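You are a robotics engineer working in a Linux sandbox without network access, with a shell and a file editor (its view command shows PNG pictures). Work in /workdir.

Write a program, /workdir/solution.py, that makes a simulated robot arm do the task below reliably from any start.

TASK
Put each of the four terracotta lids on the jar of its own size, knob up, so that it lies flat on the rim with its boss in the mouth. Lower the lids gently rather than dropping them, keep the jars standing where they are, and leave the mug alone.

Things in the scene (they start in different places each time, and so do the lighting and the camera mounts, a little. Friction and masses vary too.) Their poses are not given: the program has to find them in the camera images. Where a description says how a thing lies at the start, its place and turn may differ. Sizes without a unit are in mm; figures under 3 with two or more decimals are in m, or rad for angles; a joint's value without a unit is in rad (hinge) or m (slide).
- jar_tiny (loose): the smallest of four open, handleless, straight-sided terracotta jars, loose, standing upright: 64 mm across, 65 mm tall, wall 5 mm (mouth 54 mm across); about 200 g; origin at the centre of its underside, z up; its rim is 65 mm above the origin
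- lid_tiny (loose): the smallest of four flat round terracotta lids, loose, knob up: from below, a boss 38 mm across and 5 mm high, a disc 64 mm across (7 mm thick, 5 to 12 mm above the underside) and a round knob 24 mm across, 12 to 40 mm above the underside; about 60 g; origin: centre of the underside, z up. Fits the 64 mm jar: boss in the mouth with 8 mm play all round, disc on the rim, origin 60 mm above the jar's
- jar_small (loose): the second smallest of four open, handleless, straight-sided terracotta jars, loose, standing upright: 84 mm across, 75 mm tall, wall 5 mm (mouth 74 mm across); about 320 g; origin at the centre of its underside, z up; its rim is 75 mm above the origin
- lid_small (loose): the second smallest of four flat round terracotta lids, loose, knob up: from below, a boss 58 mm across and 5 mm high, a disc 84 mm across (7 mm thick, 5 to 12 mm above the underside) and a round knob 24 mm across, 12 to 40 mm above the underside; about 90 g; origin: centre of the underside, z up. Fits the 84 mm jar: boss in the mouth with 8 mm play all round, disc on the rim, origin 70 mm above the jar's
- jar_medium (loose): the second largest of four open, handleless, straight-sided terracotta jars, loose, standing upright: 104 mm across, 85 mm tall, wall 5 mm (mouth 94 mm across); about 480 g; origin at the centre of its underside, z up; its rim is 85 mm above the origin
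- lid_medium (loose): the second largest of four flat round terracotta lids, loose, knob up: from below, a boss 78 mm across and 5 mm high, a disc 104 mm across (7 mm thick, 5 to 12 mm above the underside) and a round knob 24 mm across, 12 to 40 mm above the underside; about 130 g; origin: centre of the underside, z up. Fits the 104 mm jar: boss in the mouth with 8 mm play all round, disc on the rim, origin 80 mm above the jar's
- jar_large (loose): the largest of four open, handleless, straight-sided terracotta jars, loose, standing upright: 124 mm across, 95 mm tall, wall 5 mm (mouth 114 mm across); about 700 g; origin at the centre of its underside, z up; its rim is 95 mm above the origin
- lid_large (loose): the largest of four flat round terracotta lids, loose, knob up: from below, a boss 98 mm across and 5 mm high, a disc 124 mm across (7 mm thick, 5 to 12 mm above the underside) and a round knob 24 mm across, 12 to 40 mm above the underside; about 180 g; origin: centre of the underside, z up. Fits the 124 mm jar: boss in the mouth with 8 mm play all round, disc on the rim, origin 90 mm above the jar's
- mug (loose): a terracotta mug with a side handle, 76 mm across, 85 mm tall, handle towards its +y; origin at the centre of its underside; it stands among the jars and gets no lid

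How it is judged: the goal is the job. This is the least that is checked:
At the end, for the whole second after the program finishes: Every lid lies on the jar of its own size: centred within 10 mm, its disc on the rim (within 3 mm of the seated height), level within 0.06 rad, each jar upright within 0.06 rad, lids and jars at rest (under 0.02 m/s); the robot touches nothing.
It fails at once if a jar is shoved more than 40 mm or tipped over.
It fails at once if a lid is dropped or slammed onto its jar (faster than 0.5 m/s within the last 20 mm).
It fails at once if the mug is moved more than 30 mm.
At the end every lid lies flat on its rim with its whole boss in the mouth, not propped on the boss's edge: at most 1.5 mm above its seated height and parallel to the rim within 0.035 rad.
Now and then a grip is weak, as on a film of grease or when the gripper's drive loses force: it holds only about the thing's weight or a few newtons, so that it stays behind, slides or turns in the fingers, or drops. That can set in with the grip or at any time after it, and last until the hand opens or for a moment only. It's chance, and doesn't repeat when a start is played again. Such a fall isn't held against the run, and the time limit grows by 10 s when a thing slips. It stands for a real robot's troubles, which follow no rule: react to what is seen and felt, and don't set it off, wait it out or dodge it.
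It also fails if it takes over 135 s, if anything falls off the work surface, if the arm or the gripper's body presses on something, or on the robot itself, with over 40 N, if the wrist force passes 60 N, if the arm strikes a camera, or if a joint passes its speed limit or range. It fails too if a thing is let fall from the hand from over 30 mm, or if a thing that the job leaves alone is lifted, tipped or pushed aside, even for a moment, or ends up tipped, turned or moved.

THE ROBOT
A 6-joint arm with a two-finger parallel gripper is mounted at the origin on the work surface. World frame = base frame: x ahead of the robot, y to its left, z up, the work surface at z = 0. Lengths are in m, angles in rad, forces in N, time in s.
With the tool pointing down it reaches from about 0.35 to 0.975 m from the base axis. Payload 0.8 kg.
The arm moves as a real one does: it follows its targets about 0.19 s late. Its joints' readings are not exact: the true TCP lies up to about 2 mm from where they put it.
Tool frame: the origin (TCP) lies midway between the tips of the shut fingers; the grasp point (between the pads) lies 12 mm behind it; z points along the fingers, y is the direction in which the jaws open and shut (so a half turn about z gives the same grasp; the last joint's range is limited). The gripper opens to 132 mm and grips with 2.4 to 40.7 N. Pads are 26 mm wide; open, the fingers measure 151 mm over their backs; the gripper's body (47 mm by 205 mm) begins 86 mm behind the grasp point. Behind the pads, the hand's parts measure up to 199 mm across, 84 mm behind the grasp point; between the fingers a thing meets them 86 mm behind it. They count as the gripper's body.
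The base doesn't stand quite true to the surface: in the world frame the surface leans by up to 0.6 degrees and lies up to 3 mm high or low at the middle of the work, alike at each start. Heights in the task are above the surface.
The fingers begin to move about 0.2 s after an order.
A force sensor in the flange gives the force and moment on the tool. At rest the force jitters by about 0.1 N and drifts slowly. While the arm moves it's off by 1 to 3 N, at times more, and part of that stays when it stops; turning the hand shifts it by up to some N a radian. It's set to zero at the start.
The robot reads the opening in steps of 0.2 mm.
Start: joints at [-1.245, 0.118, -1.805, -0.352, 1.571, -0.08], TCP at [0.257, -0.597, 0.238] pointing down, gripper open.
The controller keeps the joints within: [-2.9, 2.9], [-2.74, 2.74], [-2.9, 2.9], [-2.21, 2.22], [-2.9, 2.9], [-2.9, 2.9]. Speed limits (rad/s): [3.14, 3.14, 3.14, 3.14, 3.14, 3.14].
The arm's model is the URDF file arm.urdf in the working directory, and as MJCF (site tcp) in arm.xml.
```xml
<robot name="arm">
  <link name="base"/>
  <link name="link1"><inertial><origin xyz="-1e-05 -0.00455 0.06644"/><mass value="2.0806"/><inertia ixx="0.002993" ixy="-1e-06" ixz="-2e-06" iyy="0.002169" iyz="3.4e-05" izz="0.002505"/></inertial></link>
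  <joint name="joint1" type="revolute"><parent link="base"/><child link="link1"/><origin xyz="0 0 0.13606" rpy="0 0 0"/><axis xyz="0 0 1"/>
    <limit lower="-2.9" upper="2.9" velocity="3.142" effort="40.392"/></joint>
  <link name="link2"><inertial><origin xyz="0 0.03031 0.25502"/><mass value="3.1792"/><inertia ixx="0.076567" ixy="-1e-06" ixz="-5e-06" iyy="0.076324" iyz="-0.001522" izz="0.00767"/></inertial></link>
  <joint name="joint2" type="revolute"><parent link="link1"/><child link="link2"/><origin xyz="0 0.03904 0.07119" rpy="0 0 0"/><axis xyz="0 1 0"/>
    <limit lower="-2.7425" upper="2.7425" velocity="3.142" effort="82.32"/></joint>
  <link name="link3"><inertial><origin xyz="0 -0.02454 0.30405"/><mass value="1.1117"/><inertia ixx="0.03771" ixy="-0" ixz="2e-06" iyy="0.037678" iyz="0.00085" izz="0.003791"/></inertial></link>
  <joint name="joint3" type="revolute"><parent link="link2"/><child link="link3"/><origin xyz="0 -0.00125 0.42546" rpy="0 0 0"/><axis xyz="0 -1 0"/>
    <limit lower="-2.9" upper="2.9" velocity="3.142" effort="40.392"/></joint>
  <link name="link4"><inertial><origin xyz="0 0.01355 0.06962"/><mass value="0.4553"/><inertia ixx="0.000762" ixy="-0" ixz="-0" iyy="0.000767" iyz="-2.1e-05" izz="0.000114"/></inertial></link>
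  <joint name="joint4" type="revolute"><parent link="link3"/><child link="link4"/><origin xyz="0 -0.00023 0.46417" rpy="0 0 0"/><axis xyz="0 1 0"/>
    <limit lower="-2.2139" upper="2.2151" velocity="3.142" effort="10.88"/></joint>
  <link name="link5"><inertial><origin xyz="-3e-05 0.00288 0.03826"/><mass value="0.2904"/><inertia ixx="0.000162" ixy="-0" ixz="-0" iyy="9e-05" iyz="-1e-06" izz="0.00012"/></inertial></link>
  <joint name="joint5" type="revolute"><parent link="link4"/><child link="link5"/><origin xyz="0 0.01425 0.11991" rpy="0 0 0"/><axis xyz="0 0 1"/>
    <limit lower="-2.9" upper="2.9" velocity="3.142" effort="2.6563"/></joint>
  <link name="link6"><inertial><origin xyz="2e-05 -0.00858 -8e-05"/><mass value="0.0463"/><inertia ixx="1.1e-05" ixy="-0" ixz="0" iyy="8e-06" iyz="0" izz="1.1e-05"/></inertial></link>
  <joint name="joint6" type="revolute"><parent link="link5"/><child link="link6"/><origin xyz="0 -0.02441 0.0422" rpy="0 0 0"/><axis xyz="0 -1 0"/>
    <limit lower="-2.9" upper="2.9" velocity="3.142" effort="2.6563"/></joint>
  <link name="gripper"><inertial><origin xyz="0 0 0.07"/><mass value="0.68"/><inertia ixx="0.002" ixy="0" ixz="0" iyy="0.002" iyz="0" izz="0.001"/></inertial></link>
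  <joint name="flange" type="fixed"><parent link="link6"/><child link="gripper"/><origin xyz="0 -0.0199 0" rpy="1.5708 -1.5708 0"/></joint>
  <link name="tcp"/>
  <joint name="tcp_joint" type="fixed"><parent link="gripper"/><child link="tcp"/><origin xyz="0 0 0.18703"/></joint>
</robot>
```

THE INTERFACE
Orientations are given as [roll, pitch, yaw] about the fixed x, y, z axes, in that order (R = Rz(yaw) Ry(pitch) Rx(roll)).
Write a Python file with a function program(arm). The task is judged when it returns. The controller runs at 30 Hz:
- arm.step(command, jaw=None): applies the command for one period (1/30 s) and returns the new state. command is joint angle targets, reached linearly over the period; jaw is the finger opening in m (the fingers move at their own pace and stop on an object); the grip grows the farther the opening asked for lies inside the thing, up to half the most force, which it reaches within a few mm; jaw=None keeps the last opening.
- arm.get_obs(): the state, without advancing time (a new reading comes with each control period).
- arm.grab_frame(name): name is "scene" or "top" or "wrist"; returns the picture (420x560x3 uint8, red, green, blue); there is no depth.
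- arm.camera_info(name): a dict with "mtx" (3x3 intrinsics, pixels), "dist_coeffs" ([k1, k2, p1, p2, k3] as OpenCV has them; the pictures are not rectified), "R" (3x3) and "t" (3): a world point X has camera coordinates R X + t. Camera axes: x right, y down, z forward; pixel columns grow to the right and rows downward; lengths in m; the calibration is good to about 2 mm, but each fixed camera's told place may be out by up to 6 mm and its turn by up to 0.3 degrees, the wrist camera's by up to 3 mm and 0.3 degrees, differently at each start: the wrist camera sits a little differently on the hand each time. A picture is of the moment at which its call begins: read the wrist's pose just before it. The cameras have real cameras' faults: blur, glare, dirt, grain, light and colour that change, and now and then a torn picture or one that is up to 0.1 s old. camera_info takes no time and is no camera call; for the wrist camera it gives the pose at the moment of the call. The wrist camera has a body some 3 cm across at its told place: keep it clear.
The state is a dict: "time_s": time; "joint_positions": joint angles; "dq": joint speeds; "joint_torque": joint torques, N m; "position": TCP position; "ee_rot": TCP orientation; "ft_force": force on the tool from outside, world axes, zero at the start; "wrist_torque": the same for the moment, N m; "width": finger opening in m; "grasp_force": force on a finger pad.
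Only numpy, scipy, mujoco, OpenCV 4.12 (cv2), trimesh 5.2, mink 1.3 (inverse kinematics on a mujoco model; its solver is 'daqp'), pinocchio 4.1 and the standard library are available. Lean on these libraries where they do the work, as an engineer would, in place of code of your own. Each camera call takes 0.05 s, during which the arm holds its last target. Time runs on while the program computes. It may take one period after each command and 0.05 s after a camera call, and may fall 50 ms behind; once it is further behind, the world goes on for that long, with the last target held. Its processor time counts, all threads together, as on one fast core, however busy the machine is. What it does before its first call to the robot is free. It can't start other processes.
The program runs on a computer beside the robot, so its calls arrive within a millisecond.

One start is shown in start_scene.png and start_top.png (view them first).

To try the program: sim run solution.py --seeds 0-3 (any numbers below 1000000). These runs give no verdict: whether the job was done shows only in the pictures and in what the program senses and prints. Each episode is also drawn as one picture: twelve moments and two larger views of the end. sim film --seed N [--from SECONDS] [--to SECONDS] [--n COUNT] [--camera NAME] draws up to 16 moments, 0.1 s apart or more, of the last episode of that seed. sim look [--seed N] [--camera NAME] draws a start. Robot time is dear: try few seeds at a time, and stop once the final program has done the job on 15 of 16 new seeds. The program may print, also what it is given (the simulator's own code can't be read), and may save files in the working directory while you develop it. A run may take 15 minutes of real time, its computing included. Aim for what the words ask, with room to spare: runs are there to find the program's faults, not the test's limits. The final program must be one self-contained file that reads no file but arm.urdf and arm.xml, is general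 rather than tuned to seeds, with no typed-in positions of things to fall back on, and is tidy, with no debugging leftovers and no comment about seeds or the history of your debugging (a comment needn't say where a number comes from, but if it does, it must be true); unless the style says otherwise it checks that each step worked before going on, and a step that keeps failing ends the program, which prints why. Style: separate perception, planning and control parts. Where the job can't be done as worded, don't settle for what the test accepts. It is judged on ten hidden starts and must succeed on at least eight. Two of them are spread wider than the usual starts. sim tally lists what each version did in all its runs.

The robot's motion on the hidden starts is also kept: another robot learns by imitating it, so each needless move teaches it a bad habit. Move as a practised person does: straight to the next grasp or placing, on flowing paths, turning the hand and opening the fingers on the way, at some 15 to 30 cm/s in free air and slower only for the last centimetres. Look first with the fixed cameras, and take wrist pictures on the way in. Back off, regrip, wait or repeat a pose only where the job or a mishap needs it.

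```bash
cd /workdir; ls -la; cat arm.xml; sim --help; nproc
```

View /workdir/start_scene.png

View /workdir/start_top.png

```text
total 688
drwxr-xr-x  3 agent agent   4096 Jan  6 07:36 .
drwxr-xr-x 23 root  root    4096 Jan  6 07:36 ..
-rw-r--r--  1 agent agent   3028 Jan  1  1970 arm.urdf
-rw-r--r--  1 agent agent   2073 Jan  1  1970 arm.xml
drwxr-xr-x  2 agent agent   4096 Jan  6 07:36 pics
-rw-r--r--  1 agent agent 415958 Jan  1  1970 start_scene.png
-rw-r--r--  1 agent agent 264776 Jan  1  1970 start_top.png
<mujoco model="arm">
  <compiler angle="radian" eulerseq="XYZ"/>
  <worldbody>
    <body name="link1" pos="0 0 0.13606" euler="0 0 0">
      <joint name="joint1" axis="0 0 1" range="-2.9 2.9" armature="0.207"/>
      <inertial pos="-1e-05 -0.00455 0.06644" mass="2.0806" fullinertia="0.002993 0.002169 0.002505 -1e-06 -2e-06 3.4e-05"/>
      <body name="link2" pos="0 0.03904 0.07119" euler="0 0 0">
        <joint name="joint2" axis="0 1 0" range="-2.7425 2.7425" armature="0.396"/>
        <inertial pos="0 0.03031 0.25502" mass="3.1792" fullinertia="0.076567 0.076324 0.00767 -1e-06 -5e-06 -0.001522"/>
        <body name="link3" pos="0 -0.00125 0.42546" euler="0 0 0">
          <joint name="joint3" axis="0 -1 0" range="-2.9 2.9" armature="0.128"/>
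          <inertial pos="0 -0.02454 0.30405" mass="1.1117" fullinertia="0.03771 0.037678 0.003791 -0 2e-06 0.00085"/>
          <body name="link4" pos="0 -0.00023 0.46417" euler="0 0 0">
            <joint name="joint4" axis="0 1 0" range="-2.2139 2.2151" armature="0.0216"/>
            <inertial pos="0 0.01355 0.06962" mass="0.4553" fullinertia="0.000762 0.000767 0.000114 -0 -0 -2.1e-05"/>
            <body name="link5" pos="0 0.01425 0.11991" euler="0 0 0">
              <joint name="joint5" axis="0 0 1" range="-2.9 2.9" armature="0.00568"/>
              <inertial pos="-3e-05 0.00288 0.03826" mass="0.2904" fullinertia="0.000162 9e-05 0.00012 -0 -0 -1e-06"/>
              <body name="link6" pos="0 -0.02441 0.0422" euler="0 0 0">
                <joint name="joint6" axis="0 -1 0" range="-2.9 2.9" armature="0.00251"/>
                <inertial pos="2e-05 -0.00858 -8e-05" mass="0.0463" fullinertia="1.1e-05 8e-06 1.1e-05 -0 0 0"/>
                <body name="gripper" pos="0 -0.0199 0" euler="1.5708 -1.5708 0">
                  <inertial pos="0 0 0.070" mass="0.68" diaginertia="0.002 0.002 0.001"/>
                  <site name="tcp" pos="0 0 0.18703"/>
                </body>
              </body>
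            </body>
          </body>
        </body>
      </body>
    </body>
  </worldbody>
</mujoco>usage: sim [-h] {run,look,film,tally} ...

positional arguments:
  {run,look,film,tally}

options:
  -h, --help            show this help message and exit
4
```

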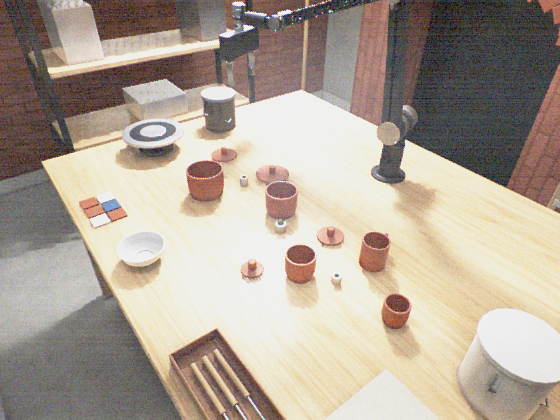

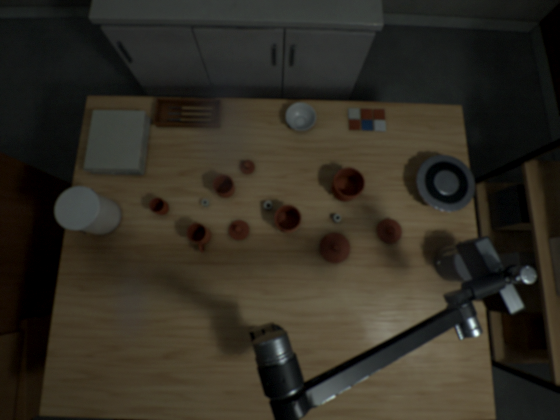

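```bash
cd /workdir; for c in run look film tally; do sim $c --help; done; ls pics; cat arm.urdf | head -5
cat > probe.py <<'E'
import numpy as np, cv2, pickle, time, os
def program(arm):
    o=arm.get_obs(); print(o)
    d={}
    for n in ['scene','top','wrist']:
        i=arm.camera_info(n); print(n,i)
        d[n]=(i,[arm.grab_frame(n) for _ in range(3)])
    os.makedirs('data',exist_ok=True)
    pickle.dump(d,open('data/p%d.pkl'%(time.time()*1000),'wb'))
E
sim run probe.py --seeds 0; ls pics data
```

```text
usage: sim run [-h] [--seeds SEEDS] [--film] program

positional arguments:
  program

options:
  -h, --help     show this help message and exit
  --seeds SEEDS
  --film
usage: sim look [-h] [--seed SEED] [--camera CAMERA]

options:
  -h, --help       show this help message and exit
  --seed SEED
  --camera CAMERA
usage: sim film [-h] [--seed SEED] [--from START] [--to STOP] [--n N]
                [--camera CAMERA]

options:
  -h, --help       show this help message and exit
  --seed SEED
  --from START
  --to STOP
  --n N
  --camera CAMERA
usage: sim tally [-h] [program]

positional arguments:
  program

options:
  -h, --help  show this help message and exit
<robot name="arm">
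  <link name="base"/>
  <link name="link1"><inertial><origin xyz="-1e-05 -0.00455 0.06644"/><mass value="2.0806"/><inertia ixx="0.002993" ixy="-1e-06" ixz="-2e-06" iyy="0.002169" iyz="3.4e-05" izz="0.002505"/></inertial></link>
  <joint name="joint1" type="revolute"><parent link="base"/><child link="link1"/><origin xyz="0 0 0.13606" rpy="0 0 0"/><axis xyz="0 0 1"/>
    <limit lower="-2.9" upper="2.9" velocity="3.142" effort="40.392"/></joint>
seed 0: ran (1.75 s)
  peaks (forces smoothed over 0.04 s; joint_speed as a share of its limit): {'wrist_N': 0.05, 'joint_speed': 0.0}
  printed:
    {'time_s': 0.0, 'joint_positions': array([-1.24333462,  0.11821714, -1.80553654, -0.33666371,  1.56834279,
           -0.08000163]), 'dq': array([ 0.0006895 , -0.00274057,  0.00284989, -0.00305813,  0.00067145,
           -0.00185671]), 'joint_torque': array([-3.98736911e-02, -1.90261626e+01,  1.51551347e+01, -1.79568186e+00,
           -2.44885770e-03,  4.71411692e-03]), 'position': array([ 0.25567371, -0.59334936,  0.23533899]), 'ee_rot': array([ 3.1404492 ,  0.01643759, -1.16332239]), 'ft_force': array([0., 0., 0.]), 'wrist_torque': array([-8.90499604e-05, -1.25296139e-03,  7.57929377e-04]), 'grasp_force': 0.0, 'width': 0.132351}
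    scene {'mtx': array([[403.15333333,   0.        , 281.7225    ],
           [  0.        , 403.27583333, 209.98416667],
           [  0.        ,   0.        ,   1.        ]]), 'dist_coeffs': array([0., 0., 0., 0., 0.]), 'R': array([[-0.80385006,  0.59474102,  0.01040143],
           [ 0.36383013,  0.50543519, -0.7824084 ],
           [-0.47058763, -0.62515469, -0.62267881]]), 't': array([ 0.40054887, -0.1466237 ,  1.52151556])}
    top {'mtx': array([[292.5 ,   0.  , 281.25],
           [  0.  , 292.5 , 214.75],
           [  0.  ,   0.  ,   1.  ]]), 'dist_coeffs': array([-0.0298,  0.    ,  0.    ,  0.    ,  0.    ]), 'R': array([[-0.02428676, -0.99967801, -0.00735066],
           [-0.97422181,  0.02531662, -0.2241672 ],
           [ 0.22428112,  0.00171687, -0.97452298]]), 't': array([-0.02012342,  0.49960843,  1.06681268])}
    wrist {'mtx': array([[341.15375,   0.     , 281.90625],
           [  0.     , 340.78625, 209.00125],
           [  0.     ,   0.     ,   1.     ]]), 'dist_coeffs': array([-5.504e-02,  6.295e-02, -9.800e-04,  9.000e-05, -2.065e-02]), 'R': array([[-0.91792684, -0.39674788,  0.00120039],
           [-0.38099071,  0.88230677,  0.27637083],
           [-0.11070866,  0.25323087, -0.96105032]]), 't': array([-0.00993519,  0.58384815,  0.5848297 ])}
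1 run
data:
p1799221006462.pkl

pics:
```

```bash
cd /workdir; cat > v.py <<'E'
import pickle,glob,cv2,numpy as np
d=pickle.load(open(sorted(glob.glob('data/p*.pkl'))[0],'rb'))
ims=[cv2.resize(d[n][1][0][...,::-1],None,fx=2,fy=2,interpolation=cv2.INTER_CUBIC) for n in ['scene','top','wrist']]
cv2.imwrite('a.png',np.vstack(ims[:2])); cv2.imwrite('b.png',ims[2])
for n in d:
    i=d[n][0]; print(n,-i['R'].T@i['t'])
from scipy.spatial.transform import Rotation as Ro
R=Ro.from_euler('xyz',[ 3.1404492 ,  0.01643759, -1.16332239]).as_matrix(); p=np.array([ 0.25567371, -0.59334936,  0.23533899])
i=d['wrist'][0]; print(R.T@(-i['R'].T@i['t']-p)); print(R.T@i['R'].T)
E
python3 v.py; sim look --seed 1; sim look --seed 1 --camera wrist; ls . pics
```

View /workdir/a.png

View /workdir/b.png

```text
scene [1.09133375 0.78706852 0.8285296 ]
top [ 0.24697476 -0.03459692  1.15148138]
wrist [ 0.27806666 -0.66717188  0.4007041 ]
[ 0.07392398  0.0088862  -0.16659264]
[[ 4.77808600e-04 -9.65463894e-01 -2.60536449e-01]
 [ 9.99999884e-01  4.44383993e-04  1.87197778e-04]
 [-6.49544687e-05 -2.60536508e-01  9.65463994e-01]]
picture: /workdir/pics/look_1.png
picture: /workdir/pics/look_2.png
.:
a.png
arm.urdf
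arm.xml
b.png
data
pics
probe.py
start_scene.png
start_top.png
v.py

pics:
look_1.png
look_2.png
```

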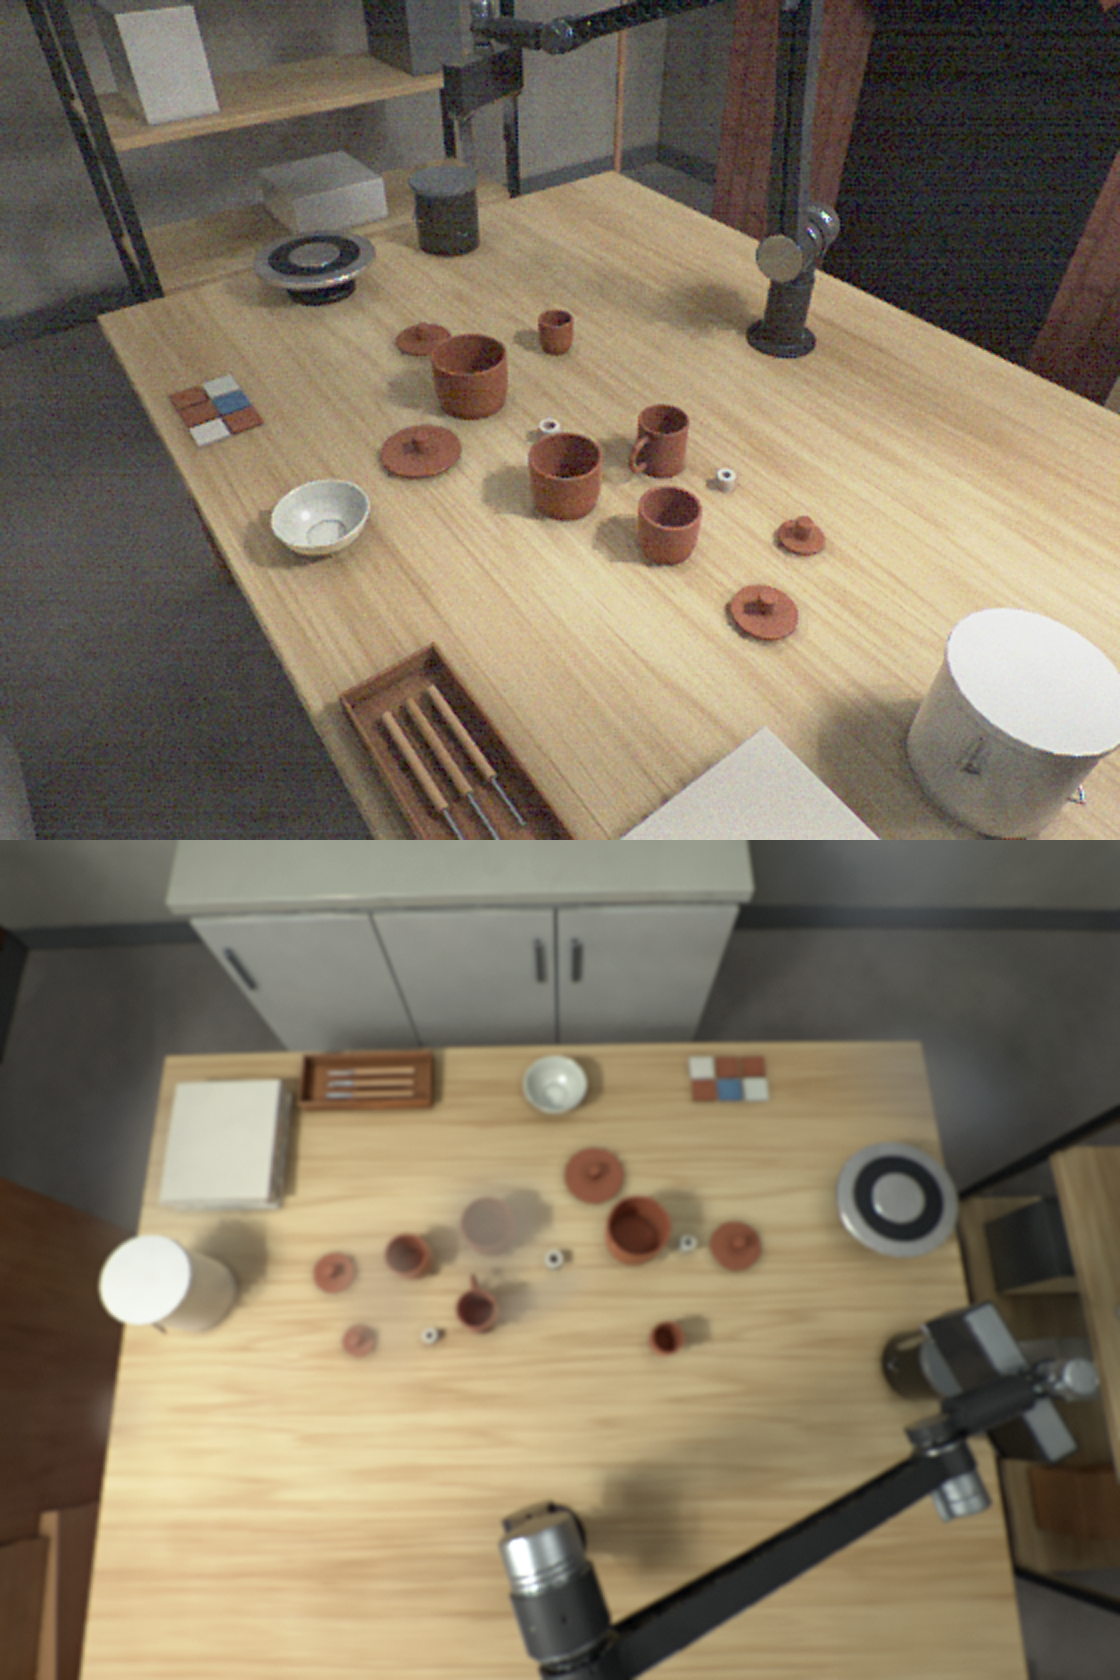

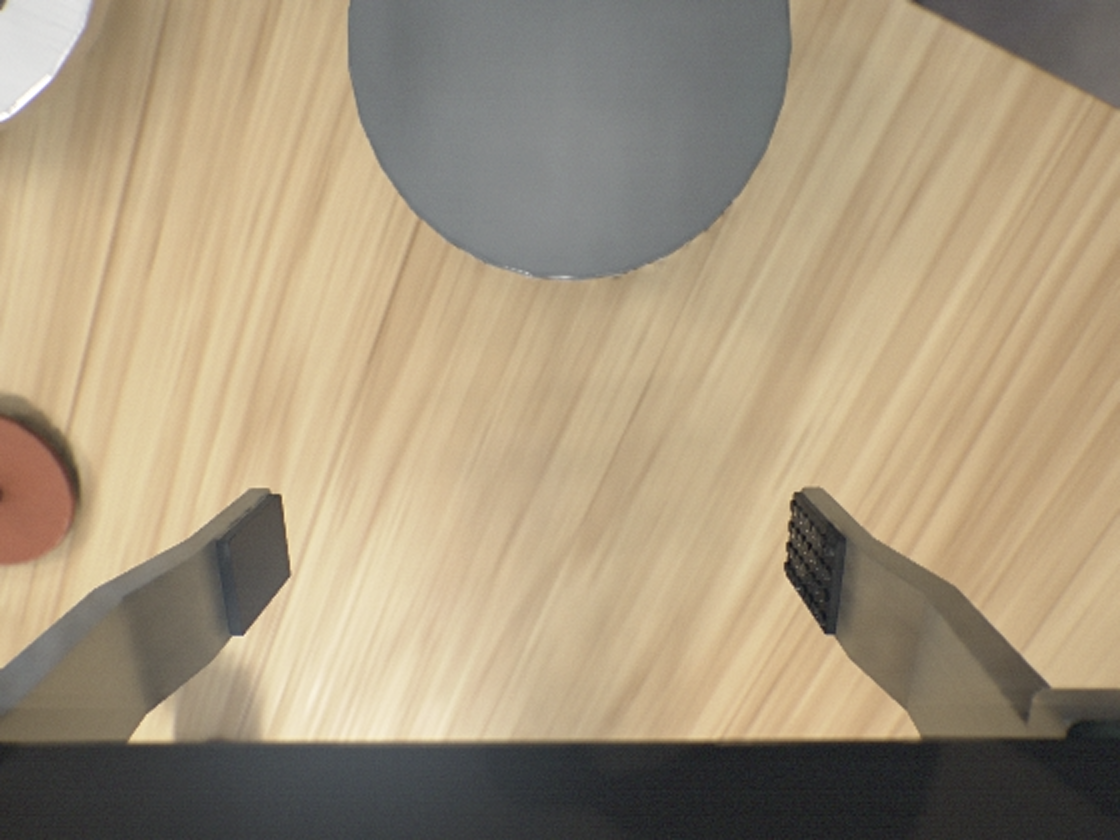

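```bash
cd /workdir; cat > probe.py <<'E'
import numpy as np, cv2, pickle, time, os
def program(arm):
    d={}
    for n in ['scene','top']:
        d[n]=(arm.camera_info(n),[arm.grab_frame(n) for _ in range(3)])
    d['wrist']=(arm.camera_info('wrist'),[arm.grab_frame('wrist')])
    f='data/p%d.pkl'%(time.time()*1000)
    print(f)
    pickle.dump(d,open(f,'wb'))
E
time sim run probe.py --seeds 1-15 | grep -v peaks | paste - - - ; cat > v.py <<'E'
import pickle,glob,cv2,numpy as np
D=[pickle.load(open(f,'rb')) for f in sorted(glob.glob('data/p*.pkl'))]
for n,sl in [('scene',np.s_[100:380,100:500]),('top',np.s_[100:300,90:490])]:
    ims=[d[n][1][0][sl][...,::-1] for d in D]
    cv2.imwrite(n+'.png',np.vstack([np.hstack(ims[i:i+4]) for i in range(0,16,4)]))
for d in D: print([np.round(-d[n][0]['R'].T@d[n][0]['t'],3) for n in d], d['top'][0]['mtx'][0,0])
E
python3 v.py
```

View /workdir/scene.png

View /workdir/top.png

```text
seed 1: ran (1.65 s)	  printed:	    data/p1799221085362.pkl
seed 2: ran (1.65 s)	  printed:	    data/p1799221085910.pkl
seed 3: ran (1.65 s)	  printed:	    data/p1799221085874.pkl
seed 4: ran (1.65 s)	  printed:	    data/p1799221085905.pkl
seed 5: ran (1.65 s)	  printed:	    data/p1799221090648.pkl
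seed 6: ran (1.65 s)	  printed:	    data/p1799221091274.pkl
seed 7: ran (1.65 s)	  printed:	    data/p1799221091417.pkl
seed 8: ran (1.65 s)	  printed:	    data/p1799221091225.pkl
seed 9: ran (1.65 s)	  printed:	    data/p1799221095928.pkl
seed 10: ran (1.65 s)	  printed:	    data/p1799221096798.pkl
seed 11: ran (1.65 s)	  printed:	    data/p1799221096635.pkl
seed 12: ran (1.65 s)	  printed:	    data/p1799221096838.pkl
seed 13: ran (1.65 s)	  printed:	    data/p1799221100674.pkl
seed 14: ran (1.65 s)	  printed:	    data/p1799221101272.pkl
seed 15: ran (1.65 s)	  printed:	    data/p1799221101275.pkl
15 run		
[array([1.091, 0.787, 0.829]), array([ 0.247, -0.035,  1.151]), array([ 0.278, -0.667,  0.401])] 292.5
[array([1.094, 0.766, 0.79 ]), array([ 0.229, -0.024,  1.173]), array([ 0.278, -0.667,  0.401])] 292.5
[array([1.11 , 0.778, 0.816]), array([ 0.254, -0.024,  1.179]), array([ 0.278, -0.667,  0.401])] 292.5
[array([1.107, 0.803, 0.815]), array([ 0.23 , -0.037,  1.176]), array([ 0.278, -0.667,  0.401])] 292.5
[array([1.111, 0.793, 0.814]), array([ 0.241, -0.007,  1.178]), array([ 0.278, -0.667,  0.401])] 292.5
[array([1.098, 0.775, 0.814]), array([ 0.239, -0.012,  1.164]), array([ 0.278, -0.667,  0.401])] 292.5
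[array([1.125, 0.786, 0.789]), array([ 0.261, -0.016,  1.169]), array([ 0.278, -0.667,  0.401])] 292.5
[array([1.093, 0.781, 0.821]), array([ 0.267, -0.038,  1.166]), array([ 0.278, -0.667,  0.401])] 292.5
[array([1.086, 0.77 , 0.789]), array([ 0.226, -0.033,  1.157]), array([ 0.278, -0.667,  0.401])] 292.5
[array([1.099, 0.794, 0.801]), array([ 0.24 , -0.025,  1.177]), array([ 0.278, -0.667,  0.401])] 292.5
[array([1.086, 0.804, 0.814]), array([ 0.236, -0.032,  1.183]), array([ 0.278, -0.667,  0.401])] 292.5
[array([1.095, 0.792, 0.813]), array([ 0.266, -0.034,  1.183]), array([ 0.278, -0.667,  0.401])] 292.5
[array([1.098, 0.793, 0.824]), array([ 0.249, -0.017,  1.166]), array([ 0.278, -0.667,  0.401])] 292.5
[array([1.116, 0.788, 0.818]), array([ 0.264, -0.027,  1.179]), array([ 0.278, -0.667,  0.401])] 292.5
[array([1.11 , 0.777, 0.808]), array([ 0.261, -0.025,  1.17 ]), array([ 0.278, -0.667,  0.401])] 292.5
[array([1.093, 0.763, 0.8  ]), array([ 0.237, -0.02 ,  1.178]), array([ 0.278, -0.667,  0.401])] 292.5

real	0m20.877s
user	0m0.036s
sys	0m0.008s
```

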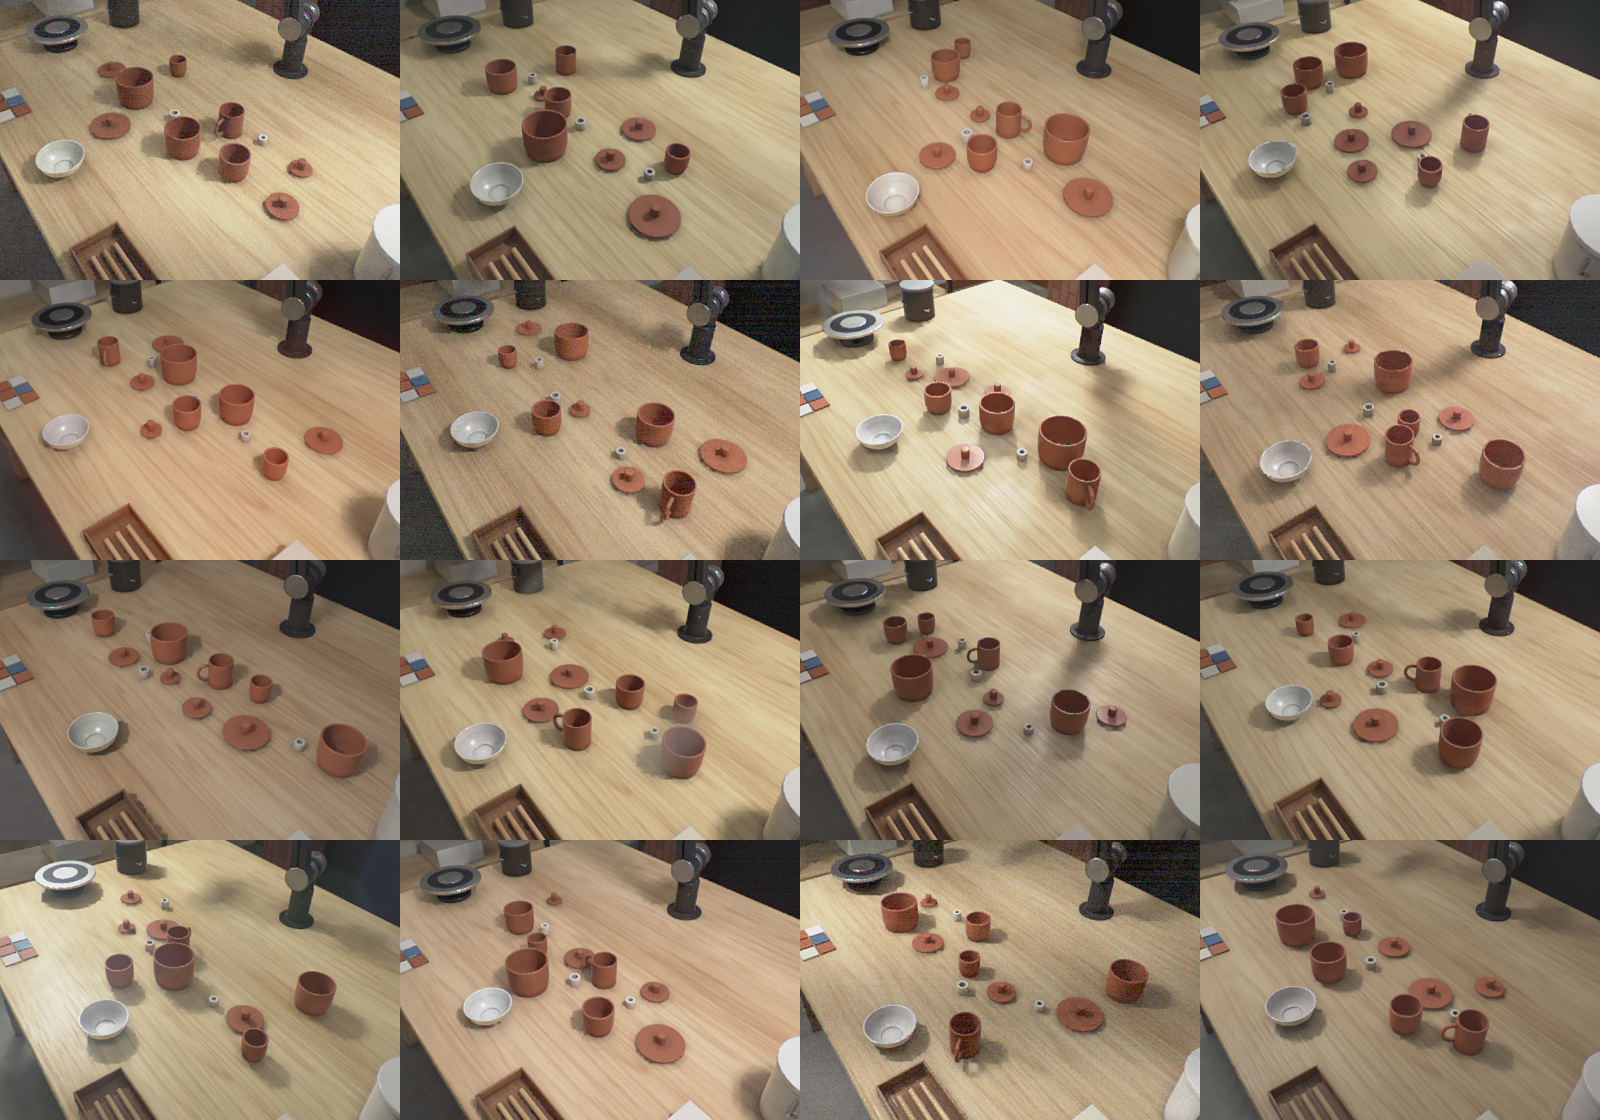

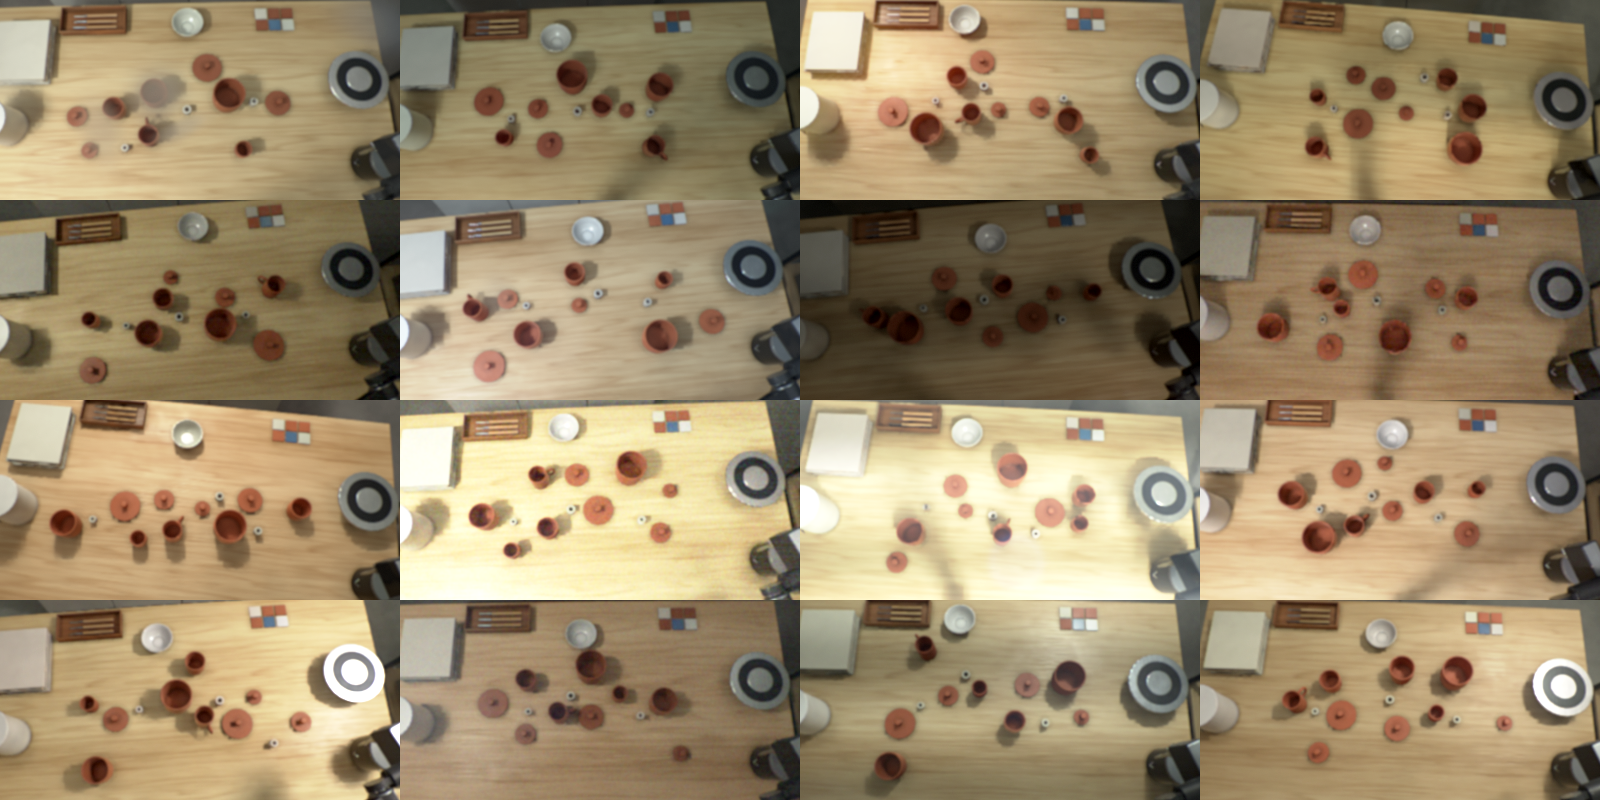

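```bash
cd /workdir; cat > v.py <<'E'
import pickle,glob,cv2,numpy as np
D=[pickle.load(open(f,'rb')) for f in sorted(glob.glob('data/p*.pkl'))]
def red(im):
    im=cv2.GaussianBlur(im.astype(np.float32),(0,0),0.8)
    R,G,B=cv2.split(im)
    a=(R-G)/(R+12); b=(G-B)/(R+12)
    k=np.clip(np.median(a)/np.median(b),0,1.5)
    f=a-0.5*b
    return f-np.median(f), k
for n,sl in [('scene',np.s_[100:380,100:500]),('top',np.s_[100:300,90:490])]:
    ims=[]
    for d in D:
        f,k=red(np.median(d[n][1],0)[sl]); print(round(k,2),end=' ')
        ims.append(cv2.applyColorMap(np.clip((f+.1)/.6*255,0,255).astype(np.uint8),cv2.COLORMAP_TURBO))
    cv2.imwrite(n+'.png',np.vstack([np.hstack(ims[i:i+4]) for i in range(0,16,4)]))
im=np.mean(D[2]['scene'][1],0).astype(np.uint8)[180:330,220:440,::-1]
cv2.imwrite('a.png',cv2.resize(im,None,fx=6,fy=6,interpolation=cv2.INTER_CUBIC))
E
python3 v.py
```

View /workdir/scene.png

View /workdir/top.png

View /workdir/a.png

```text
0.63 0.45 0.83 0.57 0.88 0.79 0.54 0.89 0.96 0.6 0.69 0.66 0.52 0.97 0.69 0.74 0.5 0.31 0.59 0.45 0.47 0.56 0.6 0.86 0.77 0.26 0.23 0.75 0.57 0.81 0.4 0.61
```

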